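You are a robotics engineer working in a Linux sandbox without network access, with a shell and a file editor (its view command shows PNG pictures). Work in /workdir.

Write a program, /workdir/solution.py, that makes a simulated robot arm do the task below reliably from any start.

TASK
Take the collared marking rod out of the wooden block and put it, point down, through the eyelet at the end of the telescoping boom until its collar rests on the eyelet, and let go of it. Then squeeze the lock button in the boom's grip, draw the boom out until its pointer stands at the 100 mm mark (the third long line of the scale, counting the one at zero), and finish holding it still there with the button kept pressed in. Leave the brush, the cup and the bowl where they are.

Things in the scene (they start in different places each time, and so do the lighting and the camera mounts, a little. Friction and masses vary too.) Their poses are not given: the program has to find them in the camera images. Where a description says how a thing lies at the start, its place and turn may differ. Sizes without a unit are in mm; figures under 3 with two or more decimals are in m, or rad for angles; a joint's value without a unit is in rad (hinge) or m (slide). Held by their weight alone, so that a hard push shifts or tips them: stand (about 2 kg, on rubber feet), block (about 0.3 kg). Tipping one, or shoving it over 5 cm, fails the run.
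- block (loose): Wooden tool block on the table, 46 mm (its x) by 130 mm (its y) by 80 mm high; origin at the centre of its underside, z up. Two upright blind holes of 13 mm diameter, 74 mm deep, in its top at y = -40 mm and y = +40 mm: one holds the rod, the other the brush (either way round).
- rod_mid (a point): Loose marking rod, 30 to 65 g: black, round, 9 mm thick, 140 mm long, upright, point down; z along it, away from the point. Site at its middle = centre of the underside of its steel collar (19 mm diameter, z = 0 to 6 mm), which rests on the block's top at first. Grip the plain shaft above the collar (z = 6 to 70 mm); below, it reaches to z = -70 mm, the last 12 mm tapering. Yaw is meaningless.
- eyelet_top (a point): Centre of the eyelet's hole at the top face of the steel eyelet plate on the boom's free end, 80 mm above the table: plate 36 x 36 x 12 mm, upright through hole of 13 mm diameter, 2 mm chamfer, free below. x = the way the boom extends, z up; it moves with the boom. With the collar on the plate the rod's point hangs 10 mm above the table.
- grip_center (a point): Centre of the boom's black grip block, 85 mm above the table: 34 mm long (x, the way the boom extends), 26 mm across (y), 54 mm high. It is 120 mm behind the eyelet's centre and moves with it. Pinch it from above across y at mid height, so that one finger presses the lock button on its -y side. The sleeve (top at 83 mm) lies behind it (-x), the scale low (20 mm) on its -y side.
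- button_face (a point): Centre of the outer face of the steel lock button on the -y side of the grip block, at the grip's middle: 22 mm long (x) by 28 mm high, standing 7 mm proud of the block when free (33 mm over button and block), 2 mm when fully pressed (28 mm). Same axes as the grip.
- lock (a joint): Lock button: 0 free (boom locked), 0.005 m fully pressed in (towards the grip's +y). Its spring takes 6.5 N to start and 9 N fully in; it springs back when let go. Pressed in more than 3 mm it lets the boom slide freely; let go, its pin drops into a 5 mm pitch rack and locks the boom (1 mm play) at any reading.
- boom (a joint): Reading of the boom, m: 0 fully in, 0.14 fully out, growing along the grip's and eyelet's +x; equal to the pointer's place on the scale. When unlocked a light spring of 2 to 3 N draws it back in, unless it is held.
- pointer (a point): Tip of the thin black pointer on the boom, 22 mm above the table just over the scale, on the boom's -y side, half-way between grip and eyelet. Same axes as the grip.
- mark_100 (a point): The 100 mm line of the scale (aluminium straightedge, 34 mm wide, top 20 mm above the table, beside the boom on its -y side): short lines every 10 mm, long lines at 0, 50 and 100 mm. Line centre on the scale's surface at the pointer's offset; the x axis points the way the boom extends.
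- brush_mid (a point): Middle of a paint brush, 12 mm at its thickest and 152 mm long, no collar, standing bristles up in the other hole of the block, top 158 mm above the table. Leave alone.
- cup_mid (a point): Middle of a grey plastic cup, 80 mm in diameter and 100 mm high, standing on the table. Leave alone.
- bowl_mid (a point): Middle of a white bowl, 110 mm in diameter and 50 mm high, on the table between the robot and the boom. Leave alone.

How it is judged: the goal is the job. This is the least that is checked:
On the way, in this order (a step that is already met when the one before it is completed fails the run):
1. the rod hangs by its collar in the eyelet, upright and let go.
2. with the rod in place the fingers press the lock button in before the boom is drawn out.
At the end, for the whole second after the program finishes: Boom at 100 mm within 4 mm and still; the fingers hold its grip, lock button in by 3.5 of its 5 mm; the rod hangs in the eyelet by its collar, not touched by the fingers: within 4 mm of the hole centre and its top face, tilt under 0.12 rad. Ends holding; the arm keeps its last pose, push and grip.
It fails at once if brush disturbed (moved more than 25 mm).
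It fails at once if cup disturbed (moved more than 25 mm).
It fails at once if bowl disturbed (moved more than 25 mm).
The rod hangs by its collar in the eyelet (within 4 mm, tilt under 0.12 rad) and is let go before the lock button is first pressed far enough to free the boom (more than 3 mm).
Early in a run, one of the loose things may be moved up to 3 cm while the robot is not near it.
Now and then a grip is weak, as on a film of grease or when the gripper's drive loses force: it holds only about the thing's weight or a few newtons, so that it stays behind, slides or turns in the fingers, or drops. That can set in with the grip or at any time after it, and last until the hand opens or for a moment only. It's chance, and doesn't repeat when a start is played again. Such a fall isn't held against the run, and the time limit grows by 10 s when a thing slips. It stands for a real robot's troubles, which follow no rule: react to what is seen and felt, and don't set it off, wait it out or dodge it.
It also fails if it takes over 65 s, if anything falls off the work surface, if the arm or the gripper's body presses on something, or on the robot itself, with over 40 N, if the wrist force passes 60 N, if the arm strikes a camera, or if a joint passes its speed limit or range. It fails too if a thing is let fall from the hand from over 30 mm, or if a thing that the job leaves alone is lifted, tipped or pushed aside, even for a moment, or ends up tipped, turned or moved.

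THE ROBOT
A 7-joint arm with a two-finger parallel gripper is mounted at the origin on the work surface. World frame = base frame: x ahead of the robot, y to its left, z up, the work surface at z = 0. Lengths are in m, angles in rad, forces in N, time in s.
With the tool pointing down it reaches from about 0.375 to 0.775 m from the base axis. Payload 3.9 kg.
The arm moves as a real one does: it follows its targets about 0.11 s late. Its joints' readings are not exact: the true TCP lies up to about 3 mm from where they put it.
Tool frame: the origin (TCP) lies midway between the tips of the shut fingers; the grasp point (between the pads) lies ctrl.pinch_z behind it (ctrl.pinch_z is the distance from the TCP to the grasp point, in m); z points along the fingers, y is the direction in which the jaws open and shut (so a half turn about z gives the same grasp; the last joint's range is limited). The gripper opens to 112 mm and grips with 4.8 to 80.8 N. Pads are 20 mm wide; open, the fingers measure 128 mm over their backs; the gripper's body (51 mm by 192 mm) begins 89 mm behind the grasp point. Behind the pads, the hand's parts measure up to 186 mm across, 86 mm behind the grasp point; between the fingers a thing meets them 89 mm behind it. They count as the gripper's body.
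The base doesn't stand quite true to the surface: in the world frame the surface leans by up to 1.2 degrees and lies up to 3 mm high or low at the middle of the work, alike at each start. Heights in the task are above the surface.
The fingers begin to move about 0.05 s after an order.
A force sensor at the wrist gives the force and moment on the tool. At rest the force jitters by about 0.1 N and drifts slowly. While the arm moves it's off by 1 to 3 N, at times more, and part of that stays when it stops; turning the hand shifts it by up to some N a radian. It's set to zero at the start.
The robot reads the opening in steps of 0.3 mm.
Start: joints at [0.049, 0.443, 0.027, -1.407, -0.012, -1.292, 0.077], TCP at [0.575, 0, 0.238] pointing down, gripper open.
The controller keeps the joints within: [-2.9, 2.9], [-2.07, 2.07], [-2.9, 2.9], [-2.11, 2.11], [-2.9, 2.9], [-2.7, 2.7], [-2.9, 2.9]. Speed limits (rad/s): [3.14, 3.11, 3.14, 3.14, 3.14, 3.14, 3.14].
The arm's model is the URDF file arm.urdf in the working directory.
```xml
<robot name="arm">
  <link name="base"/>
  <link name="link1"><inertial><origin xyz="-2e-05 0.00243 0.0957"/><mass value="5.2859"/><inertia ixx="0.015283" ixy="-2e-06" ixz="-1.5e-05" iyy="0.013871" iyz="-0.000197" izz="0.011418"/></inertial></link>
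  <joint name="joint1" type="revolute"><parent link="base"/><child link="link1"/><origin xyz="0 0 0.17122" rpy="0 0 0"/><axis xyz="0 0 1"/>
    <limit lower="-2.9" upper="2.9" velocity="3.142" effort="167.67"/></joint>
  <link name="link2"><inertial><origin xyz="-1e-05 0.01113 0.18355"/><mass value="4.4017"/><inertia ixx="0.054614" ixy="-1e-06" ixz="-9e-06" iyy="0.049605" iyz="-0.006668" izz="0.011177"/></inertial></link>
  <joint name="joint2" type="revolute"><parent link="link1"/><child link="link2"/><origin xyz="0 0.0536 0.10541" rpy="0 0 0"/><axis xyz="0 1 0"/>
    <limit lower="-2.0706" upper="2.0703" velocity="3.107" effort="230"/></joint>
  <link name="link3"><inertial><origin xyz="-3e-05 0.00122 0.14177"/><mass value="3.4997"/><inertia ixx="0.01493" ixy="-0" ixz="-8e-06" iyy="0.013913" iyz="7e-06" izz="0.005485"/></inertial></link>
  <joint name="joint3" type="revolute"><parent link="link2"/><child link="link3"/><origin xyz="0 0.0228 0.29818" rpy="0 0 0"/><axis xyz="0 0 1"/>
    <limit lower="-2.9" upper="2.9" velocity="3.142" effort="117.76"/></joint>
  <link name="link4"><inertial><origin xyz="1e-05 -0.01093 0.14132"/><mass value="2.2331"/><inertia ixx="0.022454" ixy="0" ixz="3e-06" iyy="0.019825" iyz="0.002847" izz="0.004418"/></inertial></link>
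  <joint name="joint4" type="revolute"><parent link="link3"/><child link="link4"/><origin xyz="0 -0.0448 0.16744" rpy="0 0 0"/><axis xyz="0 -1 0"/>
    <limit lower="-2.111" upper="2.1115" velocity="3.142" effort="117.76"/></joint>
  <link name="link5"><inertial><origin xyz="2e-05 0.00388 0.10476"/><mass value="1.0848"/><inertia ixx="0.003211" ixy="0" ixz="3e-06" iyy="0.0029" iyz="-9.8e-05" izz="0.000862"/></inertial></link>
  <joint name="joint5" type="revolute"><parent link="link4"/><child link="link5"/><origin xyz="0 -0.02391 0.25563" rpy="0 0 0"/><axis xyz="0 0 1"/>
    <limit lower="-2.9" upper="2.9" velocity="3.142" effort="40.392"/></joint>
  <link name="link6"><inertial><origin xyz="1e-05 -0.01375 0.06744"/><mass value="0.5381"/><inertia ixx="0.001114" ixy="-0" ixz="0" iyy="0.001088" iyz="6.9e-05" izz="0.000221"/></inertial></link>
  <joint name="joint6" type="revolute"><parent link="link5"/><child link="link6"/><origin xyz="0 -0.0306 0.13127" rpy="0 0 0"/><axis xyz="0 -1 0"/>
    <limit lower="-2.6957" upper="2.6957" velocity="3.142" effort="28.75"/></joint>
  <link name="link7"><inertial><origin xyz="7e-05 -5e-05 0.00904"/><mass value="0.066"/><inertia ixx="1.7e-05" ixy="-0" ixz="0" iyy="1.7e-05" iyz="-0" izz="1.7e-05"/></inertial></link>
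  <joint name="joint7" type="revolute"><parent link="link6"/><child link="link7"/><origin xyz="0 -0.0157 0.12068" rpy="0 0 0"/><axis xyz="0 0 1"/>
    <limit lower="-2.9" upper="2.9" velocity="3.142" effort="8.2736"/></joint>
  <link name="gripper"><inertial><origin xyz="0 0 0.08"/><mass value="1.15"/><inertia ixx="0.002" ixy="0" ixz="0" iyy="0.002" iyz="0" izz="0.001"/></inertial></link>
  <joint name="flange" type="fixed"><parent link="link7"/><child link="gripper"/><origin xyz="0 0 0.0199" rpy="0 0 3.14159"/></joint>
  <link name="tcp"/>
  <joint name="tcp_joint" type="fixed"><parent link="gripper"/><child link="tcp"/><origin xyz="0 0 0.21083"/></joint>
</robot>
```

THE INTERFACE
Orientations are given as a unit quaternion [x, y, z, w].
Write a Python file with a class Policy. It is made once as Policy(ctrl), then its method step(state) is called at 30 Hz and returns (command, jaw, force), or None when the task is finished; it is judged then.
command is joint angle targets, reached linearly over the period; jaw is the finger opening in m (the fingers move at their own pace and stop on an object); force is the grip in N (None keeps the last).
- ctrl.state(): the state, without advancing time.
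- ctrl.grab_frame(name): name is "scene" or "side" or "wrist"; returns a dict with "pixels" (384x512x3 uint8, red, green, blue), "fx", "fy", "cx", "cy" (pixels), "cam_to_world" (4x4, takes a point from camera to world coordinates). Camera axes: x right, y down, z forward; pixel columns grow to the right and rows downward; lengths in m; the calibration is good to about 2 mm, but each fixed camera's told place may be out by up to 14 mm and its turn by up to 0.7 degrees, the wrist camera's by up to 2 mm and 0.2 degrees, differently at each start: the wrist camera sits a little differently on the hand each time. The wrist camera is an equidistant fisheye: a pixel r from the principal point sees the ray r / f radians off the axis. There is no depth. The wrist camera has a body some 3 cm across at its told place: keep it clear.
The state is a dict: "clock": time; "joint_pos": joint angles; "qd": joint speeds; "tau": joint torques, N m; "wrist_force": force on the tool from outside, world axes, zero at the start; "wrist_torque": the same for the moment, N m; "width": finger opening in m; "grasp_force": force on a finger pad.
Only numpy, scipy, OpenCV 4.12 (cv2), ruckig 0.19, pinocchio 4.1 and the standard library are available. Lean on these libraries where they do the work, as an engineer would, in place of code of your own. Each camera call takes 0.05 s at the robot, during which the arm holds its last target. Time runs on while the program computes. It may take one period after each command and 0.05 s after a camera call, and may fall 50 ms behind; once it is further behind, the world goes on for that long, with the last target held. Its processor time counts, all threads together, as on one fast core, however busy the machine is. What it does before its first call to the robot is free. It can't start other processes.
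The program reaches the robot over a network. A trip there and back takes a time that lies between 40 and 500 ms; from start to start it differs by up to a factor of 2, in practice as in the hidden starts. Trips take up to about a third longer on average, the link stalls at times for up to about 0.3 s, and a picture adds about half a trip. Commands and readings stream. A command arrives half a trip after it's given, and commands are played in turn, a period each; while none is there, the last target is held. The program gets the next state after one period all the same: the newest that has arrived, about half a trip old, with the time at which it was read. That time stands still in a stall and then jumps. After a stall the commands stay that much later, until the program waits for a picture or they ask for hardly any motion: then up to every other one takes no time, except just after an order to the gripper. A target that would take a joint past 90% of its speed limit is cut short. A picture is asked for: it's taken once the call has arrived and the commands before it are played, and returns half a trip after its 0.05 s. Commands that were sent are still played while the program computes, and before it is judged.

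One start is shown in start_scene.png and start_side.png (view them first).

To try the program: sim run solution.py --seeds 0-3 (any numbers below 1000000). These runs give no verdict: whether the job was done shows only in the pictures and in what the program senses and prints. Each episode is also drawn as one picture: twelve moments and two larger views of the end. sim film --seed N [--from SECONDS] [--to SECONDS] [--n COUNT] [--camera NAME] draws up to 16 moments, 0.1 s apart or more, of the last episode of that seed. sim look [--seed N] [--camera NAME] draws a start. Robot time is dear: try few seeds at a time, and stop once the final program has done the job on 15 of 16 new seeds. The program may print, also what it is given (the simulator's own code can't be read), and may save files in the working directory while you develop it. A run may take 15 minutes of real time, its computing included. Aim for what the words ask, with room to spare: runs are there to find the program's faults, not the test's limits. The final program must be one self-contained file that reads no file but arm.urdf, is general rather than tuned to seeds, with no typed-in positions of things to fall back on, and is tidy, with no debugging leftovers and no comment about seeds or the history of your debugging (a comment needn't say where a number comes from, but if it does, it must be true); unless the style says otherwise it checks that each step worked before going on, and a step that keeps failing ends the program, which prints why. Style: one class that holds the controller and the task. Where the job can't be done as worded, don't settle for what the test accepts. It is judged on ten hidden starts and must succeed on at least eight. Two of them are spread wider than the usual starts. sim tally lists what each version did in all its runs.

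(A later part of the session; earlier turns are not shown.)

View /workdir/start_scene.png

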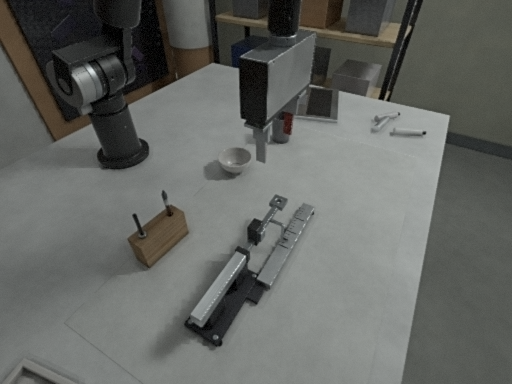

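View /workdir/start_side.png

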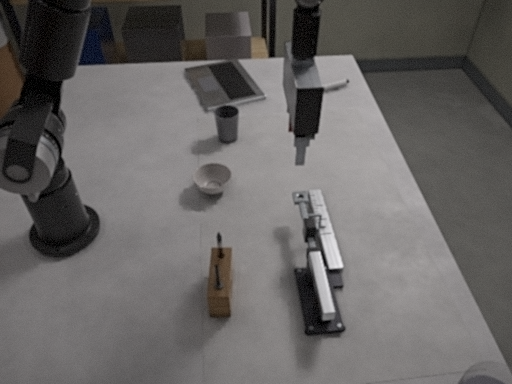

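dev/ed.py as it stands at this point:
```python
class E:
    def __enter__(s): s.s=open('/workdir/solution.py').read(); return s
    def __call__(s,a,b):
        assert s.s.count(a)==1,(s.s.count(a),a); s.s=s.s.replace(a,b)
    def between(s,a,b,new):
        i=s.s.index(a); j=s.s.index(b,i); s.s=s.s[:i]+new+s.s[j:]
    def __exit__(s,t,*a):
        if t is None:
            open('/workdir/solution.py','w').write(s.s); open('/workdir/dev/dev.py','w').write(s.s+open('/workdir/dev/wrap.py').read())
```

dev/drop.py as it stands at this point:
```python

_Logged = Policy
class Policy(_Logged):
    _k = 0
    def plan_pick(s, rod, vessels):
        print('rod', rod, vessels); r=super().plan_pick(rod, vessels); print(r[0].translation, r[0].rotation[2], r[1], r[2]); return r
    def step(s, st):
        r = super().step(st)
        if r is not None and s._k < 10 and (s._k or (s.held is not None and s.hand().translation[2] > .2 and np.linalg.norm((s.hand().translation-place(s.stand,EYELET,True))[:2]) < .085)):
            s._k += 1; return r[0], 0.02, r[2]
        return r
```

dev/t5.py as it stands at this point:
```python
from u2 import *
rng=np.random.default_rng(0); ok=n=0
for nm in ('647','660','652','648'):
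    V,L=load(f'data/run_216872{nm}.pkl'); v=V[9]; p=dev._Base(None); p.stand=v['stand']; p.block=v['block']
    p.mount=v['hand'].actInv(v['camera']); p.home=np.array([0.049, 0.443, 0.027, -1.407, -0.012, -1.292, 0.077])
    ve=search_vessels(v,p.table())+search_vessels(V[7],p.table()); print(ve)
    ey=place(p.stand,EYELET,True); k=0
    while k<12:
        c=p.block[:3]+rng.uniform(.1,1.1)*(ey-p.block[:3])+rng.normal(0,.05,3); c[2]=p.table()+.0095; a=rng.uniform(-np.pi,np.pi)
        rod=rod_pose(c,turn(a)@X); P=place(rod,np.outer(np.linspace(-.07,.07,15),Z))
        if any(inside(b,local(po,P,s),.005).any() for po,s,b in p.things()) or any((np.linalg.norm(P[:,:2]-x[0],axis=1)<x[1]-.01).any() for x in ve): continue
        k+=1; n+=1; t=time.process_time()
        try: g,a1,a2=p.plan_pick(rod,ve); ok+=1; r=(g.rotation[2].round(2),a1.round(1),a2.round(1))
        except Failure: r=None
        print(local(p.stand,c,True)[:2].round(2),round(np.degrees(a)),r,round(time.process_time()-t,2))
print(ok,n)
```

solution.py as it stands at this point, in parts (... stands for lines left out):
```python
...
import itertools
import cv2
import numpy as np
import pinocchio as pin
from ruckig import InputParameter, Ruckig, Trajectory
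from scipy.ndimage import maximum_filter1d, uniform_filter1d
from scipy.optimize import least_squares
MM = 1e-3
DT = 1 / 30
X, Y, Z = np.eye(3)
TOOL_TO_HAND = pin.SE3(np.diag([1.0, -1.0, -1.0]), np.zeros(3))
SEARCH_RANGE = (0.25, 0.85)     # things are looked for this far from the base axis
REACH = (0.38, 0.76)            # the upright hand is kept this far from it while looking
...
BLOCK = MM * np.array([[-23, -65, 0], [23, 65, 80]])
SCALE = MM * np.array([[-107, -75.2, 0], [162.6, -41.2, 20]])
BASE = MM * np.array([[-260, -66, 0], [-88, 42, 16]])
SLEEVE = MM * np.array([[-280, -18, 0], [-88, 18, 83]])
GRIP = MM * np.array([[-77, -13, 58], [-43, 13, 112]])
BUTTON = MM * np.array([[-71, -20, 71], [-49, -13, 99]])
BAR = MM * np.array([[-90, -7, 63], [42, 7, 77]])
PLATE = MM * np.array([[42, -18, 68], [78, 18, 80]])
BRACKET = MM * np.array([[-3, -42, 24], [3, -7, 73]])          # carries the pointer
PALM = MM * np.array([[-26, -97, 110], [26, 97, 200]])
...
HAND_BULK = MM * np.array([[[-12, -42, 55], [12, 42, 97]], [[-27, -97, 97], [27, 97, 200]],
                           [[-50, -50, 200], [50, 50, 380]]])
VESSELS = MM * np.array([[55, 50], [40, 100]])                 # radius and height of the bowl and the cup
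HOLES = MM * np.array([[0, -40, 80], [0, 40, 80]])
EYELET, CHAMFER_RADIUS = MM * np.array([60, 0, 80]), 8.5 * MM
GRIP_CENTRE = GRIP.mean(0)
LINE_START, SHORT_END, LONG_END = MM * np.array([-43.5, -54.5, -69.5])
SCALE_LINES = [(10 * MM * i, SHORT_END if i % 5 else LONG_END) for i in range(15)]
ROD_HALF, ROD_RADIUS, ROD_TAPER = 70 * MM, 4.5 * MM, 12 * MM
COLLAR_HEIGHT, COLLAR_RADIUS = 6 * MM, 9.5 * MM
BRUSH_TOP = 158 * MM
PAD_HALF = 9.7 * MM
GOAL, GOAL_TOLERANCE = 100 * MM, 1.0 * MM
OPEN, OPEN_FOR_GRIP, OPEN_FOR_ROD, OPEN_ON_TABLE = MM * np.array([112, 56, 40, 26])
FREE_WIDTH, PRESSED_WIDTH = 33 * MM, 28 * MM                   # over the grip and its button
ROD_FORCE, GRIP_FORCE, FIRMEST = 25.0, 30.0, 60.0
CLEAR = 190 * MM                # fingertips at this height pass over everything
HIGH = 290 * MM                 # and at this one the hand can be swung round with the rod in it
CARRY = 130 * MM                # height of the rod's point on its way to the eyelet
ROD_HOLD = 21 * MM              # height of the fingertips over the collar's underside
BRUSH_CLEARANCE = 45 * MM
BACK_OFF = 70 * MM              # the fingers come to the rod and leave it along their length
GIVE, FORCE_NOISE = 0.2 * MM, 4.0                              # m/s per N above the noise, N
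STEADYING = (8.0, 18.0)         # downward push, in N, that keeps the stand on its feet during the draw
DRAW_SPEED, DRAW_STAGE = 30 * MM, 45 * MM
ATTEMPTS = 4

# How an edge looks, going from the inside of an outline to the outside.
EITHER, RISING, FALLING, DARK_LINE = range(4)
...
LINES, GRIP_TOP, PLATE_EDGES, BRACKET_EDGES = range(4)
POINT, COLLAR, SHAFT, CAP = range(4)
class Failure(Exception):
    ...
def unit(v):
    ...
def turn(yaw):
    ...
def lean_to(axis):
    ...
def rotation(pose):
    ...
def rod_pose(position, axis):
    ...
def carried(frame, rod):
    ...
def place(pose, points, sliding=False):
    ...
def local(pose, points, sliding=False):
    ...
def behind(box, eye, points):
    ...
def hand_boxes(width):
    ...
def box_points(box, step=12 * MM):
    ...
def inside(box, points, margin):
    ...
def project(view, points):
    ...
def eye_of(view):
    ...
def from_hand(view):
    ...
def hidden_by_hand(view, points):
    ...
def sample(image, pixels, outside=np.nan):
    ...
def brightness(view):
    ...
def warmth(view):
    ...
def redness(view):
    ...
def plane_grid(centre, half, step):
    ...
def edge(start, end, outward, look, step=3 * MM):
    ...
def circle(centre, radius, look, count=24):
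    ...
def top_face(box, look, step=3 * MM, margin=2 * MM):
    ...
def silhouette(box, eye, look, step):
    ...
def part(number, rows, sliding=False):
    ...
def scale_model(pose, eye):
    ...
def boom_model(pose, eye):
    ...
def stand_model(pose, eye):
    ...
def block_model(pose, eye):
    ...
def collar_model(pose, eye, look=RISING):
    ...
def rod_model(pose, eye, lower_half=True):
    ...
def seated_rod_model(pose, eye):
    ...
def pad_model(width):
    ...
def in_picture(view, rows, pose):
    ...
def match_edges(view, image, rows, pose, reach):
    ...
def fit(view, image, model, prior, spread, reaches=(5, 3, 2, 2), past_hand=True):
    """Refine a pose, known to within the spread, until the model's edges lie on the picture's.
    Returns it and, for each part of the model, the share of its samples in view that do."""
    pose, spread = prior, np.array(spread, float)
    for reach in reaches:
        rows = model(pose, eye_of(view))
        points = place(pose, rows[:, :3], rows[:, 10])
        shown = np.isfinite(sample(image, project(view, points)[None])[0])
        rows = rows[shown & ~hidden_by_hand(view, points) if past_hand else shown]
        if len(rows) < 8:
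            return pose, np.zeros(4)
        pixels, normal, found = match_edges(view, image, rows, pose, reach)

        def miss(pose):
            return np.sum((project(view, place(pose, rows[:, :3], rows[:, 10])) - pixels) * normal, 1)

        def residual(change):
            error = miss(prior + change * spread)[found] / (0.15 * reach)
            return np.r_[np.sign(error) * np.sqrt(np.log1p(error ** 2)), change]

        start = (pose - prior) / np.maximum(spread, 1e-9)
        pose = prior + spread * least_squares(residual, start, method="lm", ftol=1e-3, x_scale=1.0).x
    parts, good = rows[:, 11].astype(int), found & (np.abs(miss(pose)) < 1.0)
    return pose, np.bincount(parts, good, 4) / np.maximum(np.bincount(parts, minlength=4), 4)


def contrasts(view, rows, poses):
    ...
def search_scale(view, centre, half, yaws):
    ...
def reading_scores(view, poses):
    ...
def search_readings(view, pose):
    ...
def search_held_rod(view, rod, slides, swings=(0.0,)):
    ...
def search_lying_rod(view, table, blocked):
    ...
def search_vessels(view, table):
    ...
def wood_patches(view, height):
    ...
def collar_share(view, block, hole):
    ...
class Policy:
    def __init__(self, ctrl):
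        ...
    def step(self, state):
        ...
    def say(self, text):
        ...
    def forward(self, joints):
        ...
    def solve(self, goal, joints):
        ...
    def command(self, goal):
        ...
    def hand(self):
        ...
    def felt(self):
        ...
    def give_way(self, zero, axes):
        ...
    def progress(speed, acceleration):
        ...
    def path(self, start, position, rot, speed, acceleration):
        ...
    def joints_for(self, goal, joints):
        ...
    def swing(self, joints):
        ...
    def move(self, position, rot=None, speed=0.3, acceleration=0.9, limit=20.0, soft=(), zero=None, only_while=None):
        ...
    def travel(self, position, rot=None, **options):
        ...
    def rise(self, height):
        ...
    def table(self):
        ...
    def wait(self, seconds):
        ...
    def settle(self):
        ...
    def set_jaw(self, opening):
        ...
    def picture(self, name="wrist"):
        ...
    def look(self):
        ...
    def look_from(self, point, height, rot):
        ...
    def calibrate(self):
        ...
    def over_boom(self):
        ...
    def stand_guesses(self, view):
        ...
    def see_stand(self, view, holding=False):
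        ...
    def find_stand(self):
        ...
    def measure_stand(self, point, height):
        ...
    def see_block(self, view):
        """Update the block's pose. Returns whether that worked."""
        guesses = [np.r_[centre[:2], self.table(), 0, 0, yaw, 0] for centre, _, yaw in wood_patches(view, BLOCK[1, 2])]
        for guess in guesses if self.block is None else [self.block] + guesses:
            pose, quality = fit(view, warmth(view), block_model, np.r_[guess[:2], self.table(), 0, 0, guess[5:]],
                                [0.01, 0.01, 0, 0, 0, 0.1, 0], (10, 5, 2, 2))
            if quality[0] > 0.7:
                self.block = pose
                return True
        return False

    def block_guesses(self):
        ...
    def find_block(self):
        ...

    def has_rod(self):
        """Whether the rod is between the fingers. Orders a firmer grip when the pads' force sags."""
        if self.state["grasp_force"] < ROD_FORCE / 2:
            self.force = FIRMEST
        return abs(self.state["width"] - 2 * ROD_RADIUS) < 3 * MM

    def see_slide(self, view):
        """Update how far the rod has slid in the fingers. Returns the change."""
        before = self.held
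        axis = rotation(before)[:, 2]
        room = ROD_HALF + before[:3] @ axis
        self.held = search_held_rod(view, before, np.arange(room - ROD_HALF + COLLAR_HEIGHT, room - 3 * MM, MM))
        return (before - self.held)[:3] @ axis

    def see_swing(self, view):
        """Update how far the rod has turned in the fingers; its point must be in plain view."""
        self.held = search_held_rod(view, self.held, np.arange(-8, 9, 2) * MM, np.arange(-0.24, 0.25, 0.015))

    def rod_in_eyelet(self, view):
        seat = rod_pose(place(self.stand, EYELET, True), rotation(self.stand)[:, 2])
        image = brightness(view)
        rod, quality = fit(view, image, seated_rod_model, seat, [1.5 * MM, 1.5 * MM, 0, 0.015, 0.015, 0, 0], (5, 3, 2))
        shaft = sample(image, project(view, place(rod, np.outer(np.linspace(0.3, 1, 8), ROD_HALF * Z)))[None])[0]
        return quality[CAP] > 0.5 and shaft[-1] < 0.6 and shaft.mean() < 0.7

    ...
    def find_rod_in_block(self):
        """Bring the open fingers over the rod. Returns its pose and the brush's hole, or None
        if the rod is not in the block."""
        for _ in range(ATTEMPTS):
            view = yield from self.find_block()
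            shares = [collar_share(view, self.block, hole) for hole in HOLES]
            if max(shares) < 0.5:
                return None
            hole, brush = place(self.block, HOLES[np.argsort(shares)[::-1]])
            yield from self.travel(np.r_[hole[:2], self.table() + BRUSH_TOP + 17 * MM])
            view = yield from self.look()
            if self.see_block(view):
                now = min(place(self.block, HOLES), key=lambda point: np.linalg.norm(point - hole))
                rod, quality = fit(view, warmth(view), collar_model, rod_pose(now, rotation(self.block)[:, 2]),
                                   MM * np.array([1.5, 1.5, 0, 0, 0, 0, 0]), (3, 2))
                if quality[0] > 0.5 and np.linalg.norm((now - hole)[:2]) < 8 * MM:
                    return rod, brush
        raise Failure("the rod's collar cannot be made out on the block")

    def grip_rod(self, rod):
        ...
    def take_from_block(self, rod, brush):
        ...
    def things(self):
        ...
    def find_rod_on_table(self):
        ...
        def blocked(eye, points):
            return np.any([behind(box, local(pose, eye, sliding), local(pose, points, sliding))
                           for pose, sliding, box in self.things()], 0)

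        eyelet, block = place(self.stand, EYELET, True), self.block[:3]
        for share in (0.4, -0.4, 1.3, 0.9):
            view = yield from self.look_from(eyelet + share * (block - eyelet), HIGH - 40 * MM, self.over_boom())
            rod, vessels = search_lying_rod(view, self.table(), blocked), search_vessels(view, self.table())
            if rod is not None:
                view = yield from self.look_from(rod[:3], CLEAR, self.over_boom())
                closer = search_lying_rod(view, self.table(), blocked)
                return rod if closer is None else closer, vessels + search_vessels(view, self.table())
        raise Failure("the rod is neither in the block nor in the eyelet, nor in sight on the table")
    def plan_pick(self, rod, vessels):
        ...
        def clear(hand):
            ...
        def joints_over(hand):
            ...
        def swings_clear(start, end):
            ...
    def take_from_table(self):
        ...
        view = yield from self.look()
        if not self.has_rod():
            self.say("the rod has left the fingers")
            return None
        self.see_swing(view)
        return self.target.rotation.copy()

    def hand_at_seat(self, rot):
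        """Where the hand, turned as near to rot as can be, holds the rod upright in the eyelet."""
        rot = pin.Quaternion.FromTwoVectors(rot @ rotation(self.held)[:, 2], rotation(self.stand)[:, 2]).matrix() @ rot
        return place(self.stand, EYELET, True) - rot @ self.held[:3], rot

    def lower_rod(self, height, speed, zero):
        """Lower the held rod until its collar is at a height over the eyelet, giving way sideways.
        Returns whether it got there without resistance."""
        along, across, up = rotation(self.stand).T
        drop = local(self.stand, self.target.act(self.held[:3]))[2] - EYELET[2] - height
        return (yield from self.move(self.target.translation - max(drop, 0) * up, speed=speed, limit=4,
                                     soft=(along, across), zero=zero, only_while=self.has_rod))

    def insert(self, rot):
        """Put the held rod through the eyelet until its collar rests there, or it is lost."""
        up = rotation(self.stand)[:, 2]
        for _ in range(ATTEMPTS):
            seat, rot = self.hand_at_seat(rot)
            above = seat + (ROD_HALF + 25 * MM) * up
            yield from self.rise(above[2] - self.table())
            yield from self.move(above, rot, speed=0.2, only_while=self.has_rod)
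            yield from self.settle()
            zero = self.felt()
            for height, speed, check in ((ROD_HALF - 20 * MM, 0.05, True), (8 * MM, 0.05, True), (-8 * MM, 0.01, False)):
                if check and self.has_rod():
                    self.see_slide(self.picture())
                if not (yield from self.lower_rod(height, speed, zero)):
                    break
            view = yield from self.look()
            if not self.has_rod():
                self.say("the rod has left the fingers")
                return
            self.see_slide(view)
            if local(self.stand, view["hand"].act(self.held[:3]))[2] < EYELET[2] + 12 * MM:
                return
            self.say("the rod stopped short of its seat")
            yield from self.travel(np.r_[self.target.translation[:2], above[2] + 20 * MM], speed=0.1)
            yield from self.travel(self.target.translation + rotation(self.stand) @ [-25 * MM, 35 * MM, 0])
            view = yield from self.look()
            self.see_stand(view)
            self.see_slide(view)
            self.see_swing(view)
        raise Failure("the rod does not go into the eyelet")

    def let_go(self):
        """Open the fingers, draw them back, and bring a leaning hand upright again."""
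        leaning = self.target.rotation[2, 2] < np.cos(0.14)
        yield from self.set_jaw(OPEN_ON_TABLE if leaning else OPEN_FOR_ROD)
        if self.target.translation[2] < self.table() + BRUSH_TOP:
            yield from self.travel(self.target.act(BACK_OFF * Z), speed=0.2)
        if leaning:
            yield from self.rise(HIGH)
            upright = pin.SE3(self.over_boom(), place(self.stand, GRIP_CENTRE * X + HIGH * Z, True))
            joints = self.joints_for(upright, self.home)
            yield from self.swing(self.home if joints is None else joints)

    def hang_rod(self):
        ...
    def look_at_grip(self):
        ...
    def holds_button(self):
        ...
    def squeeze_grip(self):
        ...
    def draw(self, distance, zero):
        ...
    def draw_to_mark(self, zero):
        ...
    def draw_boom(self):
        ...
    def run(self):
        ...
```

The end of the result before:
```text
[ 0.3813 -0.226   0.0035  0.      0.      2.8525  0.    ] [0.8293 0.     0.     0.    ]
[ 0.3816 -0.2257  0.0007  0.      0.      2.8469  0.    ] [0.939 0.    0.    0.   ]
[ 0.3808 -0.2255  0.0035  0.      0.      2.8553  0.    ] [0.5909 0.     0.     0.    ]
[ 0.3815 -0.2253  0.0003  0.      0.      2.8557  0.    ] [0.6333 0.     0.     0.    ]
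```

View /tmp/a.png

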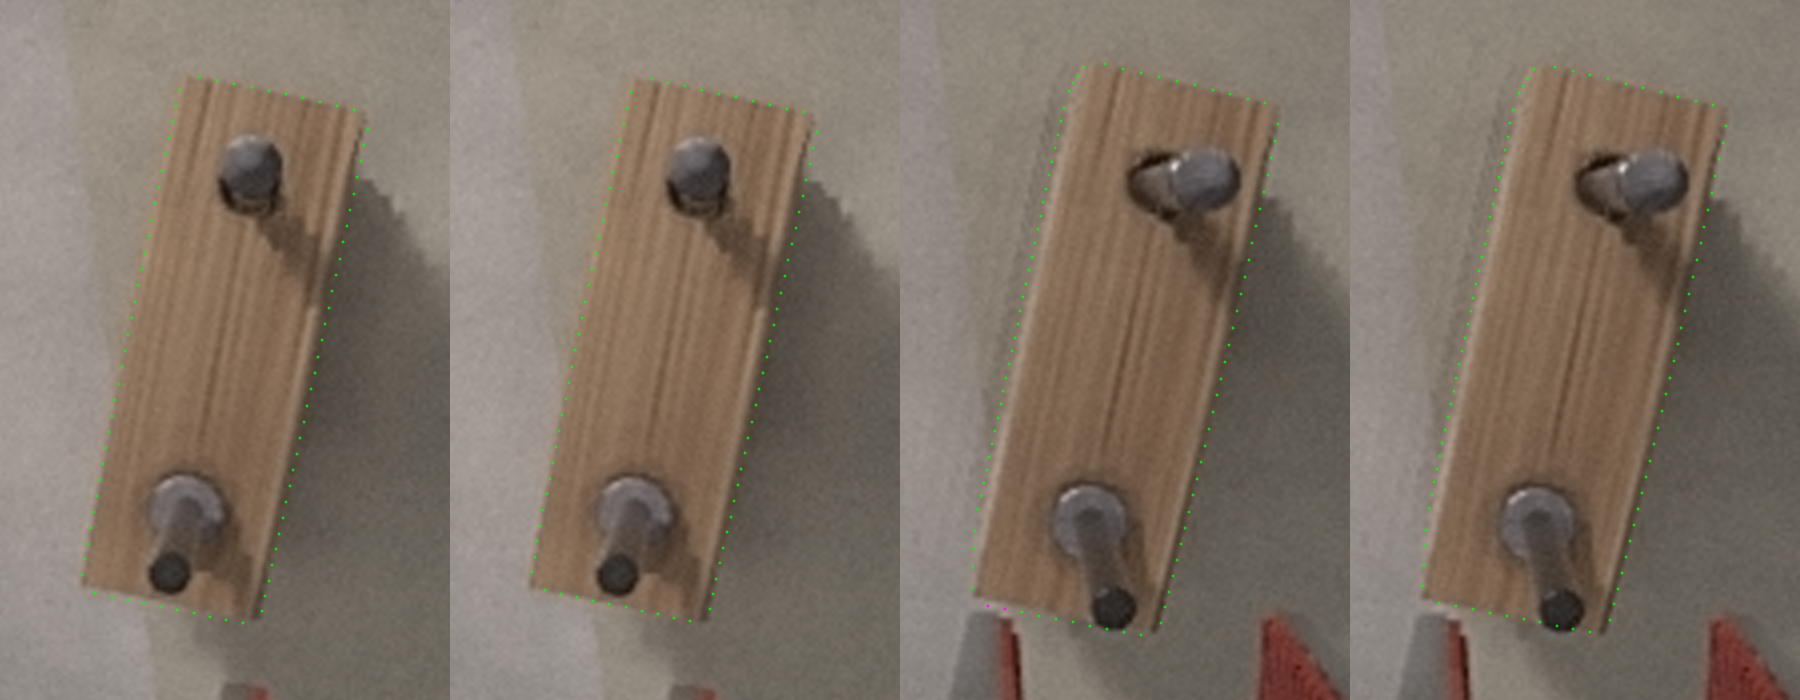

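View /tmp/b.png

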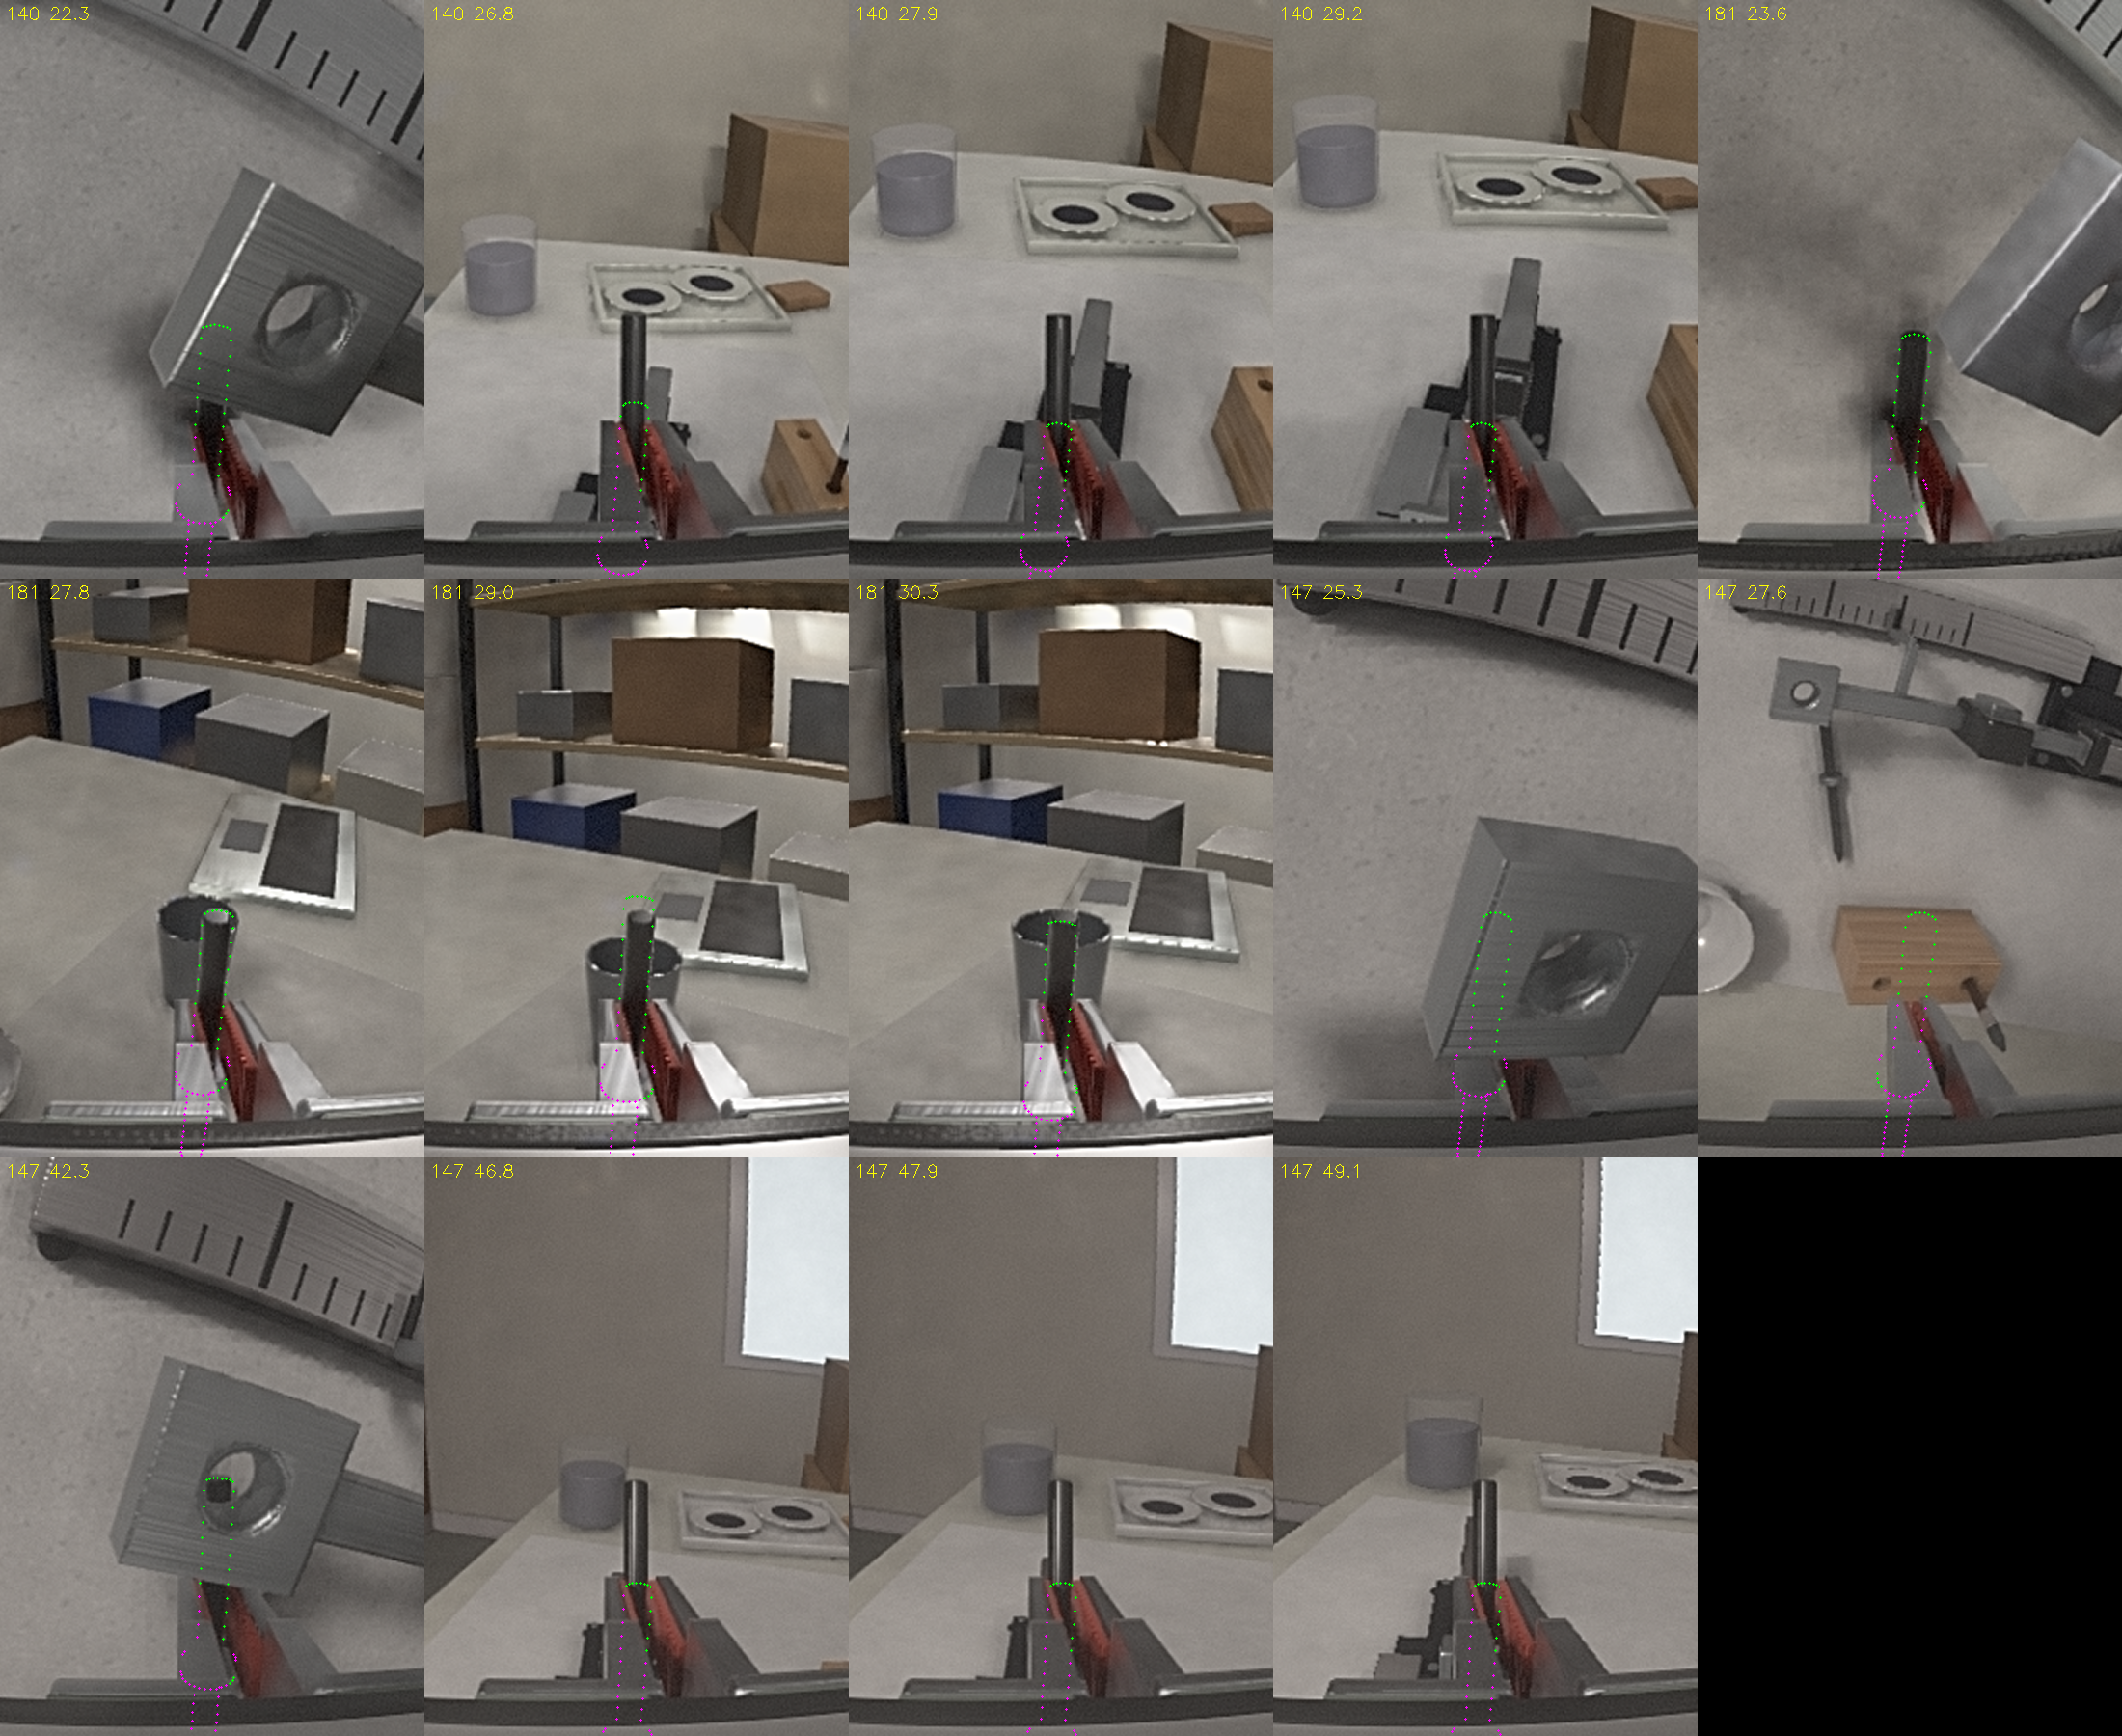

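```bash
cd /workdir/dev; python - <<'EOF'
from ed import E
with E() as e:
    e("(np.abs(miss(pose)) < 1.0)","(np.abs(miss(pose)) < reach / 2)")
    e('''[0.01, 0.01, 0, 0, 0, 0.1, 0], (10, 5, 2, 2))
            if quality[0] > 0.7:''','''[0.01, 0.01, 0, 0, 0, 0.1, 0], (10, 5, 4))
            if quality[0] > 0.6:''')
    e('''MM * np.array([1.5, 1.5, 0, 0, 0, 0, 0]), (3, 2))
                if quality[0] > 0.5 and''','''MM * np.array([1.5, 1.5, 0, 0, 0, 0, 0]), (3, 3))
                if quality[0] > 0.4 and''')
    e.between("    def see_slide","    def rod_in_eyelet",'''    def leaning(self):
        return self.target.rotation[2, 2] < np.cos(0.3)

    def see_slide(self, view):
        """Update how far the rod has slid in the fingers. Returns the change. A leaning hand
        hides too much of the rod for this."""
        if self.leaning():
            return 0.0
        before, axis = self.held, rotation(self.held)[:, 2]
        hold = -before[:3] @ axis
        self.held = search_held_rod(view, before, np.arange(COLLAR_HEIGHT, ROD_HALF - 3 * MM, MM) - hold)
        return (before - self.held)[:3] @ axis

    def see_swing(self, view):
        """Update how far the rod has turned in the fingers; its point must be in plain view."""
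        self.held = search_held_rod(view, self.held, np.arange(-8, 9, 2) * MM, np.arange(-0.24, 0.25, 0.015))

''')
    e('''                return rod if closer is None else closer, vessels + search_vessels(view, self.table())
''','''                if closer is not None and np.linalg.norm(closer[:3] - rod[:3]) < 12 * MM:
                    rod = closer
                return rod, vessels + search_vessels(view, self.table())
''')
    e.between("    def plan_pick","    def hand_at_seat",'''    def touches(self, points, vessels):
        """Whether any of the points comes close to a located thing or a vessel."""
        points = points[points[:, 2] < self.table() + BRUSH_TOP + 10 * MM]
        return (any(inside(box, local(pose, points, sliding), 4 * MM).any() for pose, sliding, box in self.things())
                or any(np.any((np.linalg.norm(points[:, :2] - centre, axis=1) < radius + 8 * MM)
                              & (points[:, 2] < self.table() + top + 8 * MM)) for centre, radius, top in vessels))

    def joints_over(self, rot, stops, outline, vessels):
        """The joint angles high over the first stop, if the outline of the hand can come down
        from there and pass through the stops freely. Otherwise None."""
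        stops = [np.r_[stops[0][:2], self.table() + HIGH], *stops]
        for start, end in reversed(list(itertools.pairwise(stops))):
            for position in np.linspace(end, start, int(np.linalg.norm(end - start) / (25 * MM)) + 2):
                if self.touches(outline @ rot.T + position, vessels):
                    return None
        route = [self.home]
        for stop in stops:
            route.append(self.joints_for(pin.SE3(rot, stop), route[-1]))
            if route[-1] is None or not 0.2 < -route[-1][5] < 2.35:      # wrist neither straight nor folded up
                return None
        return route[1]

    def plan_pick(self, rod, vessels):
        """A leaning grasp of the lying rod from which the arm can also stand it in the eyelet.
        Returns the stops on the way down to it, and the joint angles high over them and over the eyelet."""
        camera = self.mount.translation + 20 * MM * np.array([[-1], [1]])
        fingers = np.vstack([box_points(box, 6 * MM) for box in hand_boxes(OPEN_ON_TABLE)[1:]])
        outline = np.vstack([fingers] + [box_points(box, 15 * MM) for box in (*HAND_BULK, camera)])
        axis = rotation(rod)[:, 2]
        side = np.cross(axis, Z)
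        length = place(rod, np.outer(np.linspace(-ROD_HALF, ROD_HALF, 15), Z))
        for roll, lean, along, flip in itertools.product((0, 0.2, -0.2), (0.6, 0.45, 0.3, 0.75, 0.15),
                                                         (26 * MM, 45 * MM), (0, np.pi)):
            rot = np.c_[-axis, side, Z] @ pin.exp3(roll * X) @ pin.exp3(-lean * Y) @ turn(flip)
            sink = COLLAR_RADIUS - MM + (fingers @ rot[2]).min()
            tips = rod[:3] + along * axis - sink * pin.exp3(-roll * axis) @ Z
            loaded = np.vstack([outline, (length - tips) @ rot])
            if self.touches(outline @ rot.T + tips, vessels):
                continue
            for shift in 50 * MM * np.array([0 * X, -axis, axis, side, -side]):     # out from under the boom
                stops = [tips + 25 * MM * Z + shift, tips + 25 * MM * Z]
                over_rod = self.joints_over(rot, stops, loaded, vessels)
                if over_rod is not None:
                    break
            else:
                continue
            self.held = carried(pin.SE3(rot, tips).inverse(), rod)
            upright, options = self.hand_at_seat(rot)[1], []
            for yaw in np.radians(np.arange(0, 360, 30)):
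                seat, seat_rot = self.hand_at_seat(turn(yaw) @ upright)
                joints = self.joints_over(seat_rot, [seat, seat + BACK_OFF * seat_rot[:, 2]], outline, vessels)
                if joints is not None and all(self.forward(between).translation[2] > self.table() + HIGH - 45 * MM
                                              for between in np.linspace(over_rod, joints, 10)):
                    options.append(joints)
            if options:
                effort = np.abs(np.array(options) - over_rod).max(1) + np.abs(np.array(options) - self.home).max(1)
                return stops + [tips], over_rod, options[np.argmin(effort)]
        raise Failure("the rod lies where the hand cannot take it without touching something")

    def take_from_table(self):
        """Pick the fallen rod up and stand it upright over the eyelet. Returns the hand's
        orientation for putting it in, or None if the rod did not get there."""
        rod, vessels = yield from self.find_rod_on_table()
        self.say("the rod lies on the table")
        (aside, above, tips), over_rod, over_eyelet = self.plan_pick(rod, vessels)
        self.jaw = OPEN_ON_TABLE
        yield from self.rise(HIGH)
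        yield from self.swing(over_rod)
        for stop, speed in ((aside, 0.25), (above, 0.1), (tips + 6 * MM * Z, 0.05)):
            yield from self.travel(stop, speed=speed, limit=12)
        yield from self.move(tips - 4 * MM * Z, speed=0.01, limit=3)        # until a fingertip meets the table
        yield from self.grip_rod(rod)
        for stop in (above, aside):
            yield from self.travel(stop, speed=0.1)
        yield from self.rise(HIGH)
        if self.has_rod():
            yield from self.swing(over_eyelet)
            yield from self.settle()
        if not self.has_rod():
            self.say("the rod is not in the fingers")
            return None
        return self.target.rotation.copy()

''')
    e.between("    def insert(self","    def let_go",'''    def insert(self, rot):
        """Put the held rod through the eyelet until its collar rests there, or it is lost."""
        up = rotation(self.stand)[:, 2]
        for attempt in range(ATTEMPTS):
            seat, rot = self.hand_at_seat(rot)
            above = seat + (ROD_HALF + 25 * MM) * up
            yield from self.rise(above[2] - self.table())
            yield from self.move(above, rot, speed=0.2, only_while=self.has_rod)
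            view = yield from self.look()
            zero = self.felt()
            self.see_slide(view)
            if (yield from self.lower_rod(ROD_HALF - 20 * MM, 0.05, zero)):
                self.see_slide(self.picture())
                if (yield from self.lower_rod(8 * MM, 0.05, zero)):
                    yield from self.lower_rod(-8 * MM, 0.01, zero)
            view = yield from self.look()
            if not self.has_rod():
                self.say("the rod has left the fingers")
                return
            self.see_slide(view)
            if local(self.stand, view["hand"].act(self.held[:3]))[2] < EYELET[2] + 12 * MM:
                return
            self.say("the rod stopped short of its seat")
            yield from self.travel(np.r_[self.target.translation[:2], above[2] + 20 * MM], speed=0.1)
            if self.leaning():      # its slope on the table was not measured: feel to either side
                swing = pin.exp3((-1) ** attempt * (attempt + 1) * 0.07 * Y)
                self.held = carried(pin.SE3(swing, np.zeros(3)), self.held)
                continue
            yield from self.travel(self.target.translation + rotation(self.stand) @ [-25 * MM, 35 * MM, 0])
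            view = yield from self.look()
            self.see_stand(view)
            self.see_slide(view)
            self.see_swing(view)
        raise Failure("the rod does not go into the eyelet")

''')
    e('''        leaning = self.target.rotation[2, 2] < np.cos(0.14)
        yield from self.set_jaw(OPEN_ON_TABLE if leaning else OPEN_FOR_ROD)
''','''        yield from self.set_jaw(OPEN_ON_TABLE if self.leaning() else OPEN_FOR_ROD)
''')
    e('''        if leaning:
''','''        if self.leaning():
''')
    e('''        return self.target.rotation[2, 2] < np.cos(0.3)
''','''        """Whether the rod was last gripped aslant, as it is when taken from the table."""
        return self.held is not None and rotation(self.held)[2, 2] < np.cos(0.6)
''')
    e('''            yield from self.swing(self.home if joints is None else joints)
''','''            yield from self.swing(self.home if joints is None else joints)
        self.held = None
''')
    e("BACK_OFF = 70 * MM              # the fingers come to the rod and leave it along their length","BACK_OFF = 70 * MM              # the fingers leave the rod by this much along their length")
s=open('drop.py').read().replace("print(r[0].translation, r[0].rotation[2], r[1], r[2])","print(np.array(r[0]), s.forward(r[1]).rotation[2], r[1], r[2])")
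open('drop.py','w').write(s)
s=open('t5.py').read().replace("g.rotation[2].round(2)","p.forward(a1).rotation[2].round(2)")
open('t5.py','w').write(s)
EOF
cd ..; python dev/t5.py | awk '{print $NF}' | tr '\n' ' ';  python dev/t5.py | tail -1; cat dev/dev.py dev/drop.py > dev/devdrop.py; sim run dev/devdrop.py --seeds 6-9 | grep -v 'slide 0' | cut -c1-200
```

```text
np.float64(0.05))] 0.2 0.18 0.07 0.06 0.25 1.69 0.26 0.23 1.41 0.06 0.04 0.04 np.float64(0.05))] 0.07 0.23 0.07 0.24 0.33 1.32 0.38 0.76 4.21 0.63 0.61 0.07 np.float64(0.05))] 0.41 1.01 0.27 0.25 0.06 0.3 0.24 0.23 0.05 0.06 0.08 0.11 np.float64(0.05))] 0.34 0.05 0.05 0.04 0.05 0.26 0.04 0.04 0.06 0.04 0.08 0.19 48 21 48
seed 6: ran (55.46 s, 1.77 s of it while the program computed)
  peaks (forces smoothed over 0.04 s; joint_speed as a share of its limit): {'wrist_N': 25.42, 'joint_speed': 0.62}
  printed:
    data/run_218059113.pkl
           0.0 stand True [ 0.5663 -0.0663  0.0035 -0.0024  0.0127  1.4874  0.0148]
           collar_model [ 0.3695 -0.2645  0.0835  0.      0.      0.      0.    ] [0.9 0.  0.  0. ]
           5.8 slide 5 [ 0.0001  0.     -0.026   0.      0.      0.      0.    ]
      9.8 s  the rod has left the fingers
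           11.4 stand True [ 0.5917 -0.0684  0.0033  0.0033  0.0004  1.4904  0.0147]
           12.4 stand True [ 0.5913 -0.0685  0.0041 -0.0002  0.0065  1.4872  0.0145]
           seated_rod_model [ 0.6003  0.0075  0.084   0.0344 -0.0189  0.      0.    ] [0.   0.65 0.36 0.35]
           rod_model [ 0.5476  0.0567  0.0136 -1.5336  0.3777  0.      0.    ] [0.68 0.7  1.   0.  ]
           rod_model [ 0.5489  0.0624  0.0136  1.5189 -0.3849  0.      0.    ] [0.89 0.65 0.73 0.25]
           rod_model [ 0.5464  0.0545  0.0136 -1.5284  0.3444  0.      0.    ] [1.   0.75 1.   1.  ]
           rod_model [ 0.5478  0.0617  0.0136  1.5513 -0.3681  0.      0.    ] [0.95 0.8  1.   0.5 ]
           rod_model [ 0.5467  0.0562  0.0136 -1.584   0.3125  0.      0.    ] [1.   0.9  1.   0.75]
           rod_model [ 0.5467  0.057   0.0136  1.5377 -0.3129  0.      0.    ] [0.78 0.6  0.86 0.5 ]
     19.9 s  the rod lies on the table
    rod [ 0.5467  0.0562  0.0136 -1.5411  0.304   0.      0.    ] [(array([0.4196, 0.2062]), np.float64(0.055), np.float64(0.05))]
    [[0.5517 0.0817 0.0357]
     [0.5517 0.0817 0.0357]
     [0.5517 0.0817 0.0107]] [0.5646 0.     0.8253] [ 0.4881  0.618   0.0033 -1.1923 -0.4598 -1.7231  2.2775] [ 0.4295  0.8164  0.0393 -1.1001 -0.7731 -1.8686 -0.8869]
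           42.0 stand True [ 0.5912 -0.0685  0.0043 -0.0013  0.0067  1.4875  0.0143]
           seated_rod_model [ 0.5969  0.0069  0.0841  0.0134 -0.0194  0.      0.    ] [0.   0.85 0.55 0.95]
     42.0 s  the rod hangs in the eyelet
           45.8 stand True [ 0.592  -0.0681  0.0048 -0.0022  0.0047  1.483   0.0133]
           49.1 stand True [ 0.592  -0.0685  0.0055 -0.0055  0.0049  1.4829  0.0573]
           52.2 stand True [ 0.5923 -0.069   0.0052 -0.0091  0.0016  1.483   0.1003]
           53.9 stand True [ 0.5923 -0.069   0.0052 -0.0092  0.0018  1.4829  0.1003]
     53.9 s  holding the boom at 100.3 mm, 27.8 mm open
seed 7: ran (34.34 s, 1.11 s of it while the program computed)
  peaks (forces smoothed over 0.04 s; joint_speed as a share of its limit): {'wrist_N': 31.79, 'joint_speed': 0.56}
  printed:
    data/run_218059453.pkl
           0.0 stand True [ 0.6108  0.0219  0.0002 -0.0026  0.0043  1.4884  0.0282]
           collar_model [ 0.4338 -0.1448  0.0802  0.      0.      0.      0.    ] [0.85 0.   0.   0.  ]
           5.6 slide 3 [-0.0014  0.     -0.024   0.      0.0005  0.      0.    ]
      9.1 s  the rod has left the fingers
           10.7 stand True [ 0.5995  0.0128  0.0026 -0.0031  0.0028  1.4862  0.0293]
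           seated_rod_model [ 0.6069  0.1036  0.0823  0.0228 -0.0061  0.      0.    ] [0.   0.7  0.23 0.2 ]
           rod_model [ 0.5072  0.0646  0.0121 -0.3405  1.5624  0.      0.    ] [1.   0.75 1.   1.  ]
           rod_model [ 0.509   0.065   0.0121  0.3274 -1.5357  0.      0.    ] [0.85 0.7  0.91 0.62]
           rod_model [ 0.5078  0.0647  0.0121 -0.3469  1.5899  0.      0.    ] [1.  0.5 1.  1. ]
           rod_model [ 0.5089  0.065   0.0121  0.3415 -1.5691  0.      0.    ] [0.82 0.95 0.91 0.62]
     15.7 s  the rod lies on the table
    rod [ 0.5078  0.0647  0.0121 -0.3348  1.5347  0.      0.    ] [(array([0.3586, 0.129 ]), np.float64(0.055), np.float64(0.05)), (array([0.3526, 0.1278]), np.float64(0.055), np.float64(0.05))]
    [[0.5518 0.0741 0.0361]
     [0.5518 0.0741 0.0361]
     [0.5518 0.0741 0.0111]] [-0.2896 -0.1987  0.9363] [ 0.2875  0.6183  0.0341 -1.0577 -0.1829 -1.7861  0.1238] [ 0.6542  0.9673 -0.003  -1.0861 -0.9719 -1.9461  2.2652]
     29.0 s  the rod stopped short of its seat
     32.0 s  the rod stopped short of its seat
     33.0 s  giving up: the hand ran into something
seed 8: ran (64.8 s, 1.63 s of it while the program computed)
  peaks (forces smoothed over 0.04 s; joint_speed as a share of its limit): {'wrist_N': 19.96, 'joint_speed': 0.55}
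  printed:
    data/run_218058981.pkl
           0.0 stand True [0.5796 0.0546 0.0016 0.0069 0.0067 1.8073 0.0105]
           collar_model [ 0.4351 -0.0865  0.0816  0.      0.      0.      0.    ] [0.9 0.  0.  0. ]
           6.0 slide 4 [-0.001   0.     -0.025   0.      0.0004  0.      0.    ]
      9.2 s  the rod has left the fingers
           10.7 stand True [ 0.5981  0.0573  0.0038 -0.0032 -0.0005  1.8039  0.0096]
           12.0 stand True [ 0.5982  0.0572  0.0033 -0.0042  0.0011  1.8042  0.0093]
           seated_rod_model [0.5819 0.1265 0.083  0.0643 0.0164 0.     0.    ] [0.   0.65 0.27 0.2 ]
           rod_model [ 0.4412  0.0847  0.0128 -1.2921  0.9411  0.      0.    ] [1.  0.9 1.  0. ]
           rod_model [ 0.4417  0.0855  0.0128  1.2629 -0.9285  0.      0.    ] [0.85 0.8  0.91 0.5 ]
           rod_model [ 0.4414  0.085   0.0128 -1.3006  0.9332  0.      0.    ] [1.   0.85 1.   0.  ]
           rod_model [ 0.4419  0.0858  0.0128  1.2752 -0.9112  0.      0.    ] [0.82 0.6  0.91 0.44]
     16.8 s  the rod lies on the table
    rod [ 0.4414  0.085   0.0128 -1.2762  0.9158  0.      0.    ] [(array([0.3652, 0.1226]), np.float64(0.055), np.float64(0.05))]
    [[0.4566 0.1061 0.0322]
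     [0.4566 0.1061 0.0322]
     [0.4566 0.1061 0.0072]] [0.2955 0.     0.9553] [ 0.4205  0.3763  0.0023 -1.4221 -0.1498 -1.6042  2.6307] [ 0.6467  1.0099  0.0398 -0.9859 -0.9339 -2.0868 -0.8404]
           39.4 stand True [ 0.5981  0.0572  0.0034 -0.0018  0.0018  1.8048  0.0099]
           seated_rod_model [ 0.5812  0.1249  0.0833  0.0186 -0.0077  0.      0.    ] [0.   0.85 0.5  0.65]
     39.4 s  the rod hangs in the eyelet
           43.2 stand True [0.5984 0.0572 0.0046 0.0011 0.0073 1.8079 0.0089]
           46.4 stand True [ 0.5984  0.0571  0.0049 -0.0024  0.0067  1.8062  0.0526]
           49.7 stand True [ 0.5984  0.057   0.0045 -0.0072 -0.0028  1.8002  0.097 ]
           51.5 stand True [ 0.5986  0.057   0.0042 -0.006  -0.0033  1.8005  0.1001]
           53.1 stand True [ 0.599   0.0567  0.0035 -0.0091 -0.0051  1.8014  0.1006]
           54.8 stand True [ 0.5985  0.057   0.0042 -0.0055 -0.0033  1.8005  0.1001]
           56.4 stand True [ 0.5991  0.0567  0.0033 -0.0081 -0.0057  1.802   0.1007]
           58.3 stand True [ 0.5985  0.057   0.0043 -0.0054 -0.0029  1.8007  0.1001]
           60.0 stand True [ 0.599   0.0567  0.0034 -0.0093 -0.0057  1.8015  0.1006]
           61.6 stand True [ 0.5985  0.057   0.0043 -0.0043 -0.0023  1.8008  0.1002]
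           63.3 stand True [ 0.5984  0.057   0.0045 -0.0045 -0.0019  1.8003  0.1001]
     63.3 s  holding the boom at 100.1 mm, 27.8 mm open
seed 9: ran (49.8 s, 1.38 s of it while the program computed)
  peaks (forces smoothed over 0.04 s; joint_speed as a share of its limit): {'wrist_N': 17.14, 'joint_speed': 0.51}
  printed:
    data/run_218058948.pkl
           0.0 stand True [0.6169 0.0435 0.0037 0.0011 0.0022 1.8009 0.0547]
           collar_model [0.4223 0.0096 0.0837 0.     0.     0.     0.    ] [0.95 0.   0.   0.  ]
           5.7 slide 5 [-0.0003  0.     -0.026   0.      0.0003  0.      0.    ]
      8.9 s  the rod has left the fingers
           10.5 stand True [ 0.6374  0.0513  0.0046 -0.0055 -0.0036  1.7966  0.0542]
           11.4 stand True [ 0.6376  0.051   0.0042 -0.0038 -0.0033  1.7999  0.0543]
           seated_rod_model [0.6113 0.1648 0.0837 0.0457 0.0019 0.     0.    ] [0.   0.65 0.36 0.35]
           rod_model [ 0.5334  0.0928  0.0137 -0.9904  1.2641  0.      0.    ] [1.   0.85 0.95 0.88]
           rod_model [ 0.5343  0.0935  0.0137  0.9796 -1.2457  0.      0.    ] [0.7  0.55 0.77 0.75]
           rod_model [ 0.534   0.093   0.0137 -0.9898  1.2619  0.      0.    ] [0.95 0.95 0.95 0.62]
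           rod_model [ 0.5344  0.0934  0.0137  0.9714 -1.2302  0.      0.    ] [0.7  0.9  0.77 0.75]
     16.1 s  the rod lies on the table
    rod [ 0.534   0.093   0.0137 -0.9695  1.2359  0.      0.    ] [(array([0.3962, 0.1674]), np.float64(0.055), np.float64(0.05)), (array([0.3955, 0.1639]), np.float64(0.055), np.float64(0.05))]
    [[0.5546 0.1089 0.0377]
     [0.5546 0.1089 0.0377]
     [0.5546 0.1089 0.0127]] [-0.2896 -0.1987  0.9363] [ 0.3989  0.5618  0.0384 -1.1589 -0.2771 -1.6731 -0.1942] [ 0.6918  1.1286 -0.     -0.746  -0.9795 -2.1303  2.1692]
           37.8 stand True [ 0.6375  0.051   0.0048 -0.0053 -0.0036  1.7986  0.0542]
           seated_rod_model [ 0.6115  0.1628  0.0841  0.0059 -0.0285  0.      0.    ] [0.   0.85 0.5  0.75]
     37.8 s  the rod hangs in the eyelet
           41.6 stand True [ 0.6376  0.0511  0.0053 -0.0007  0.0002  1.7972  0.0536]
           44.9 stand True [ 0.6377  0.0509  0.0052 -0.0034 -0.003   1.7957  0.0978]
           46.6 stand True [ 0.6376  0.0509  0.0054 -0.0045 -0.0053  1.7944  0.0997]
           48.3 stand True [ 0.6376  0.0509  0.0053 -0.0037 -0.0033  1.7954  0.0998]
     48.3 s  holding the boom at 99.8 mm, 27.8 mm open
seed 6 drawn, picture: /workdir/pics/film_18_6.png
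seed 7 drawn, picture: /workdir/pics/film_18_7.png
seed 8 drawn, picture: /workdir/pics/film_18_8.png
seed 9 drawn, picture: /workdir/pics/film_18_9.png
4 run
```

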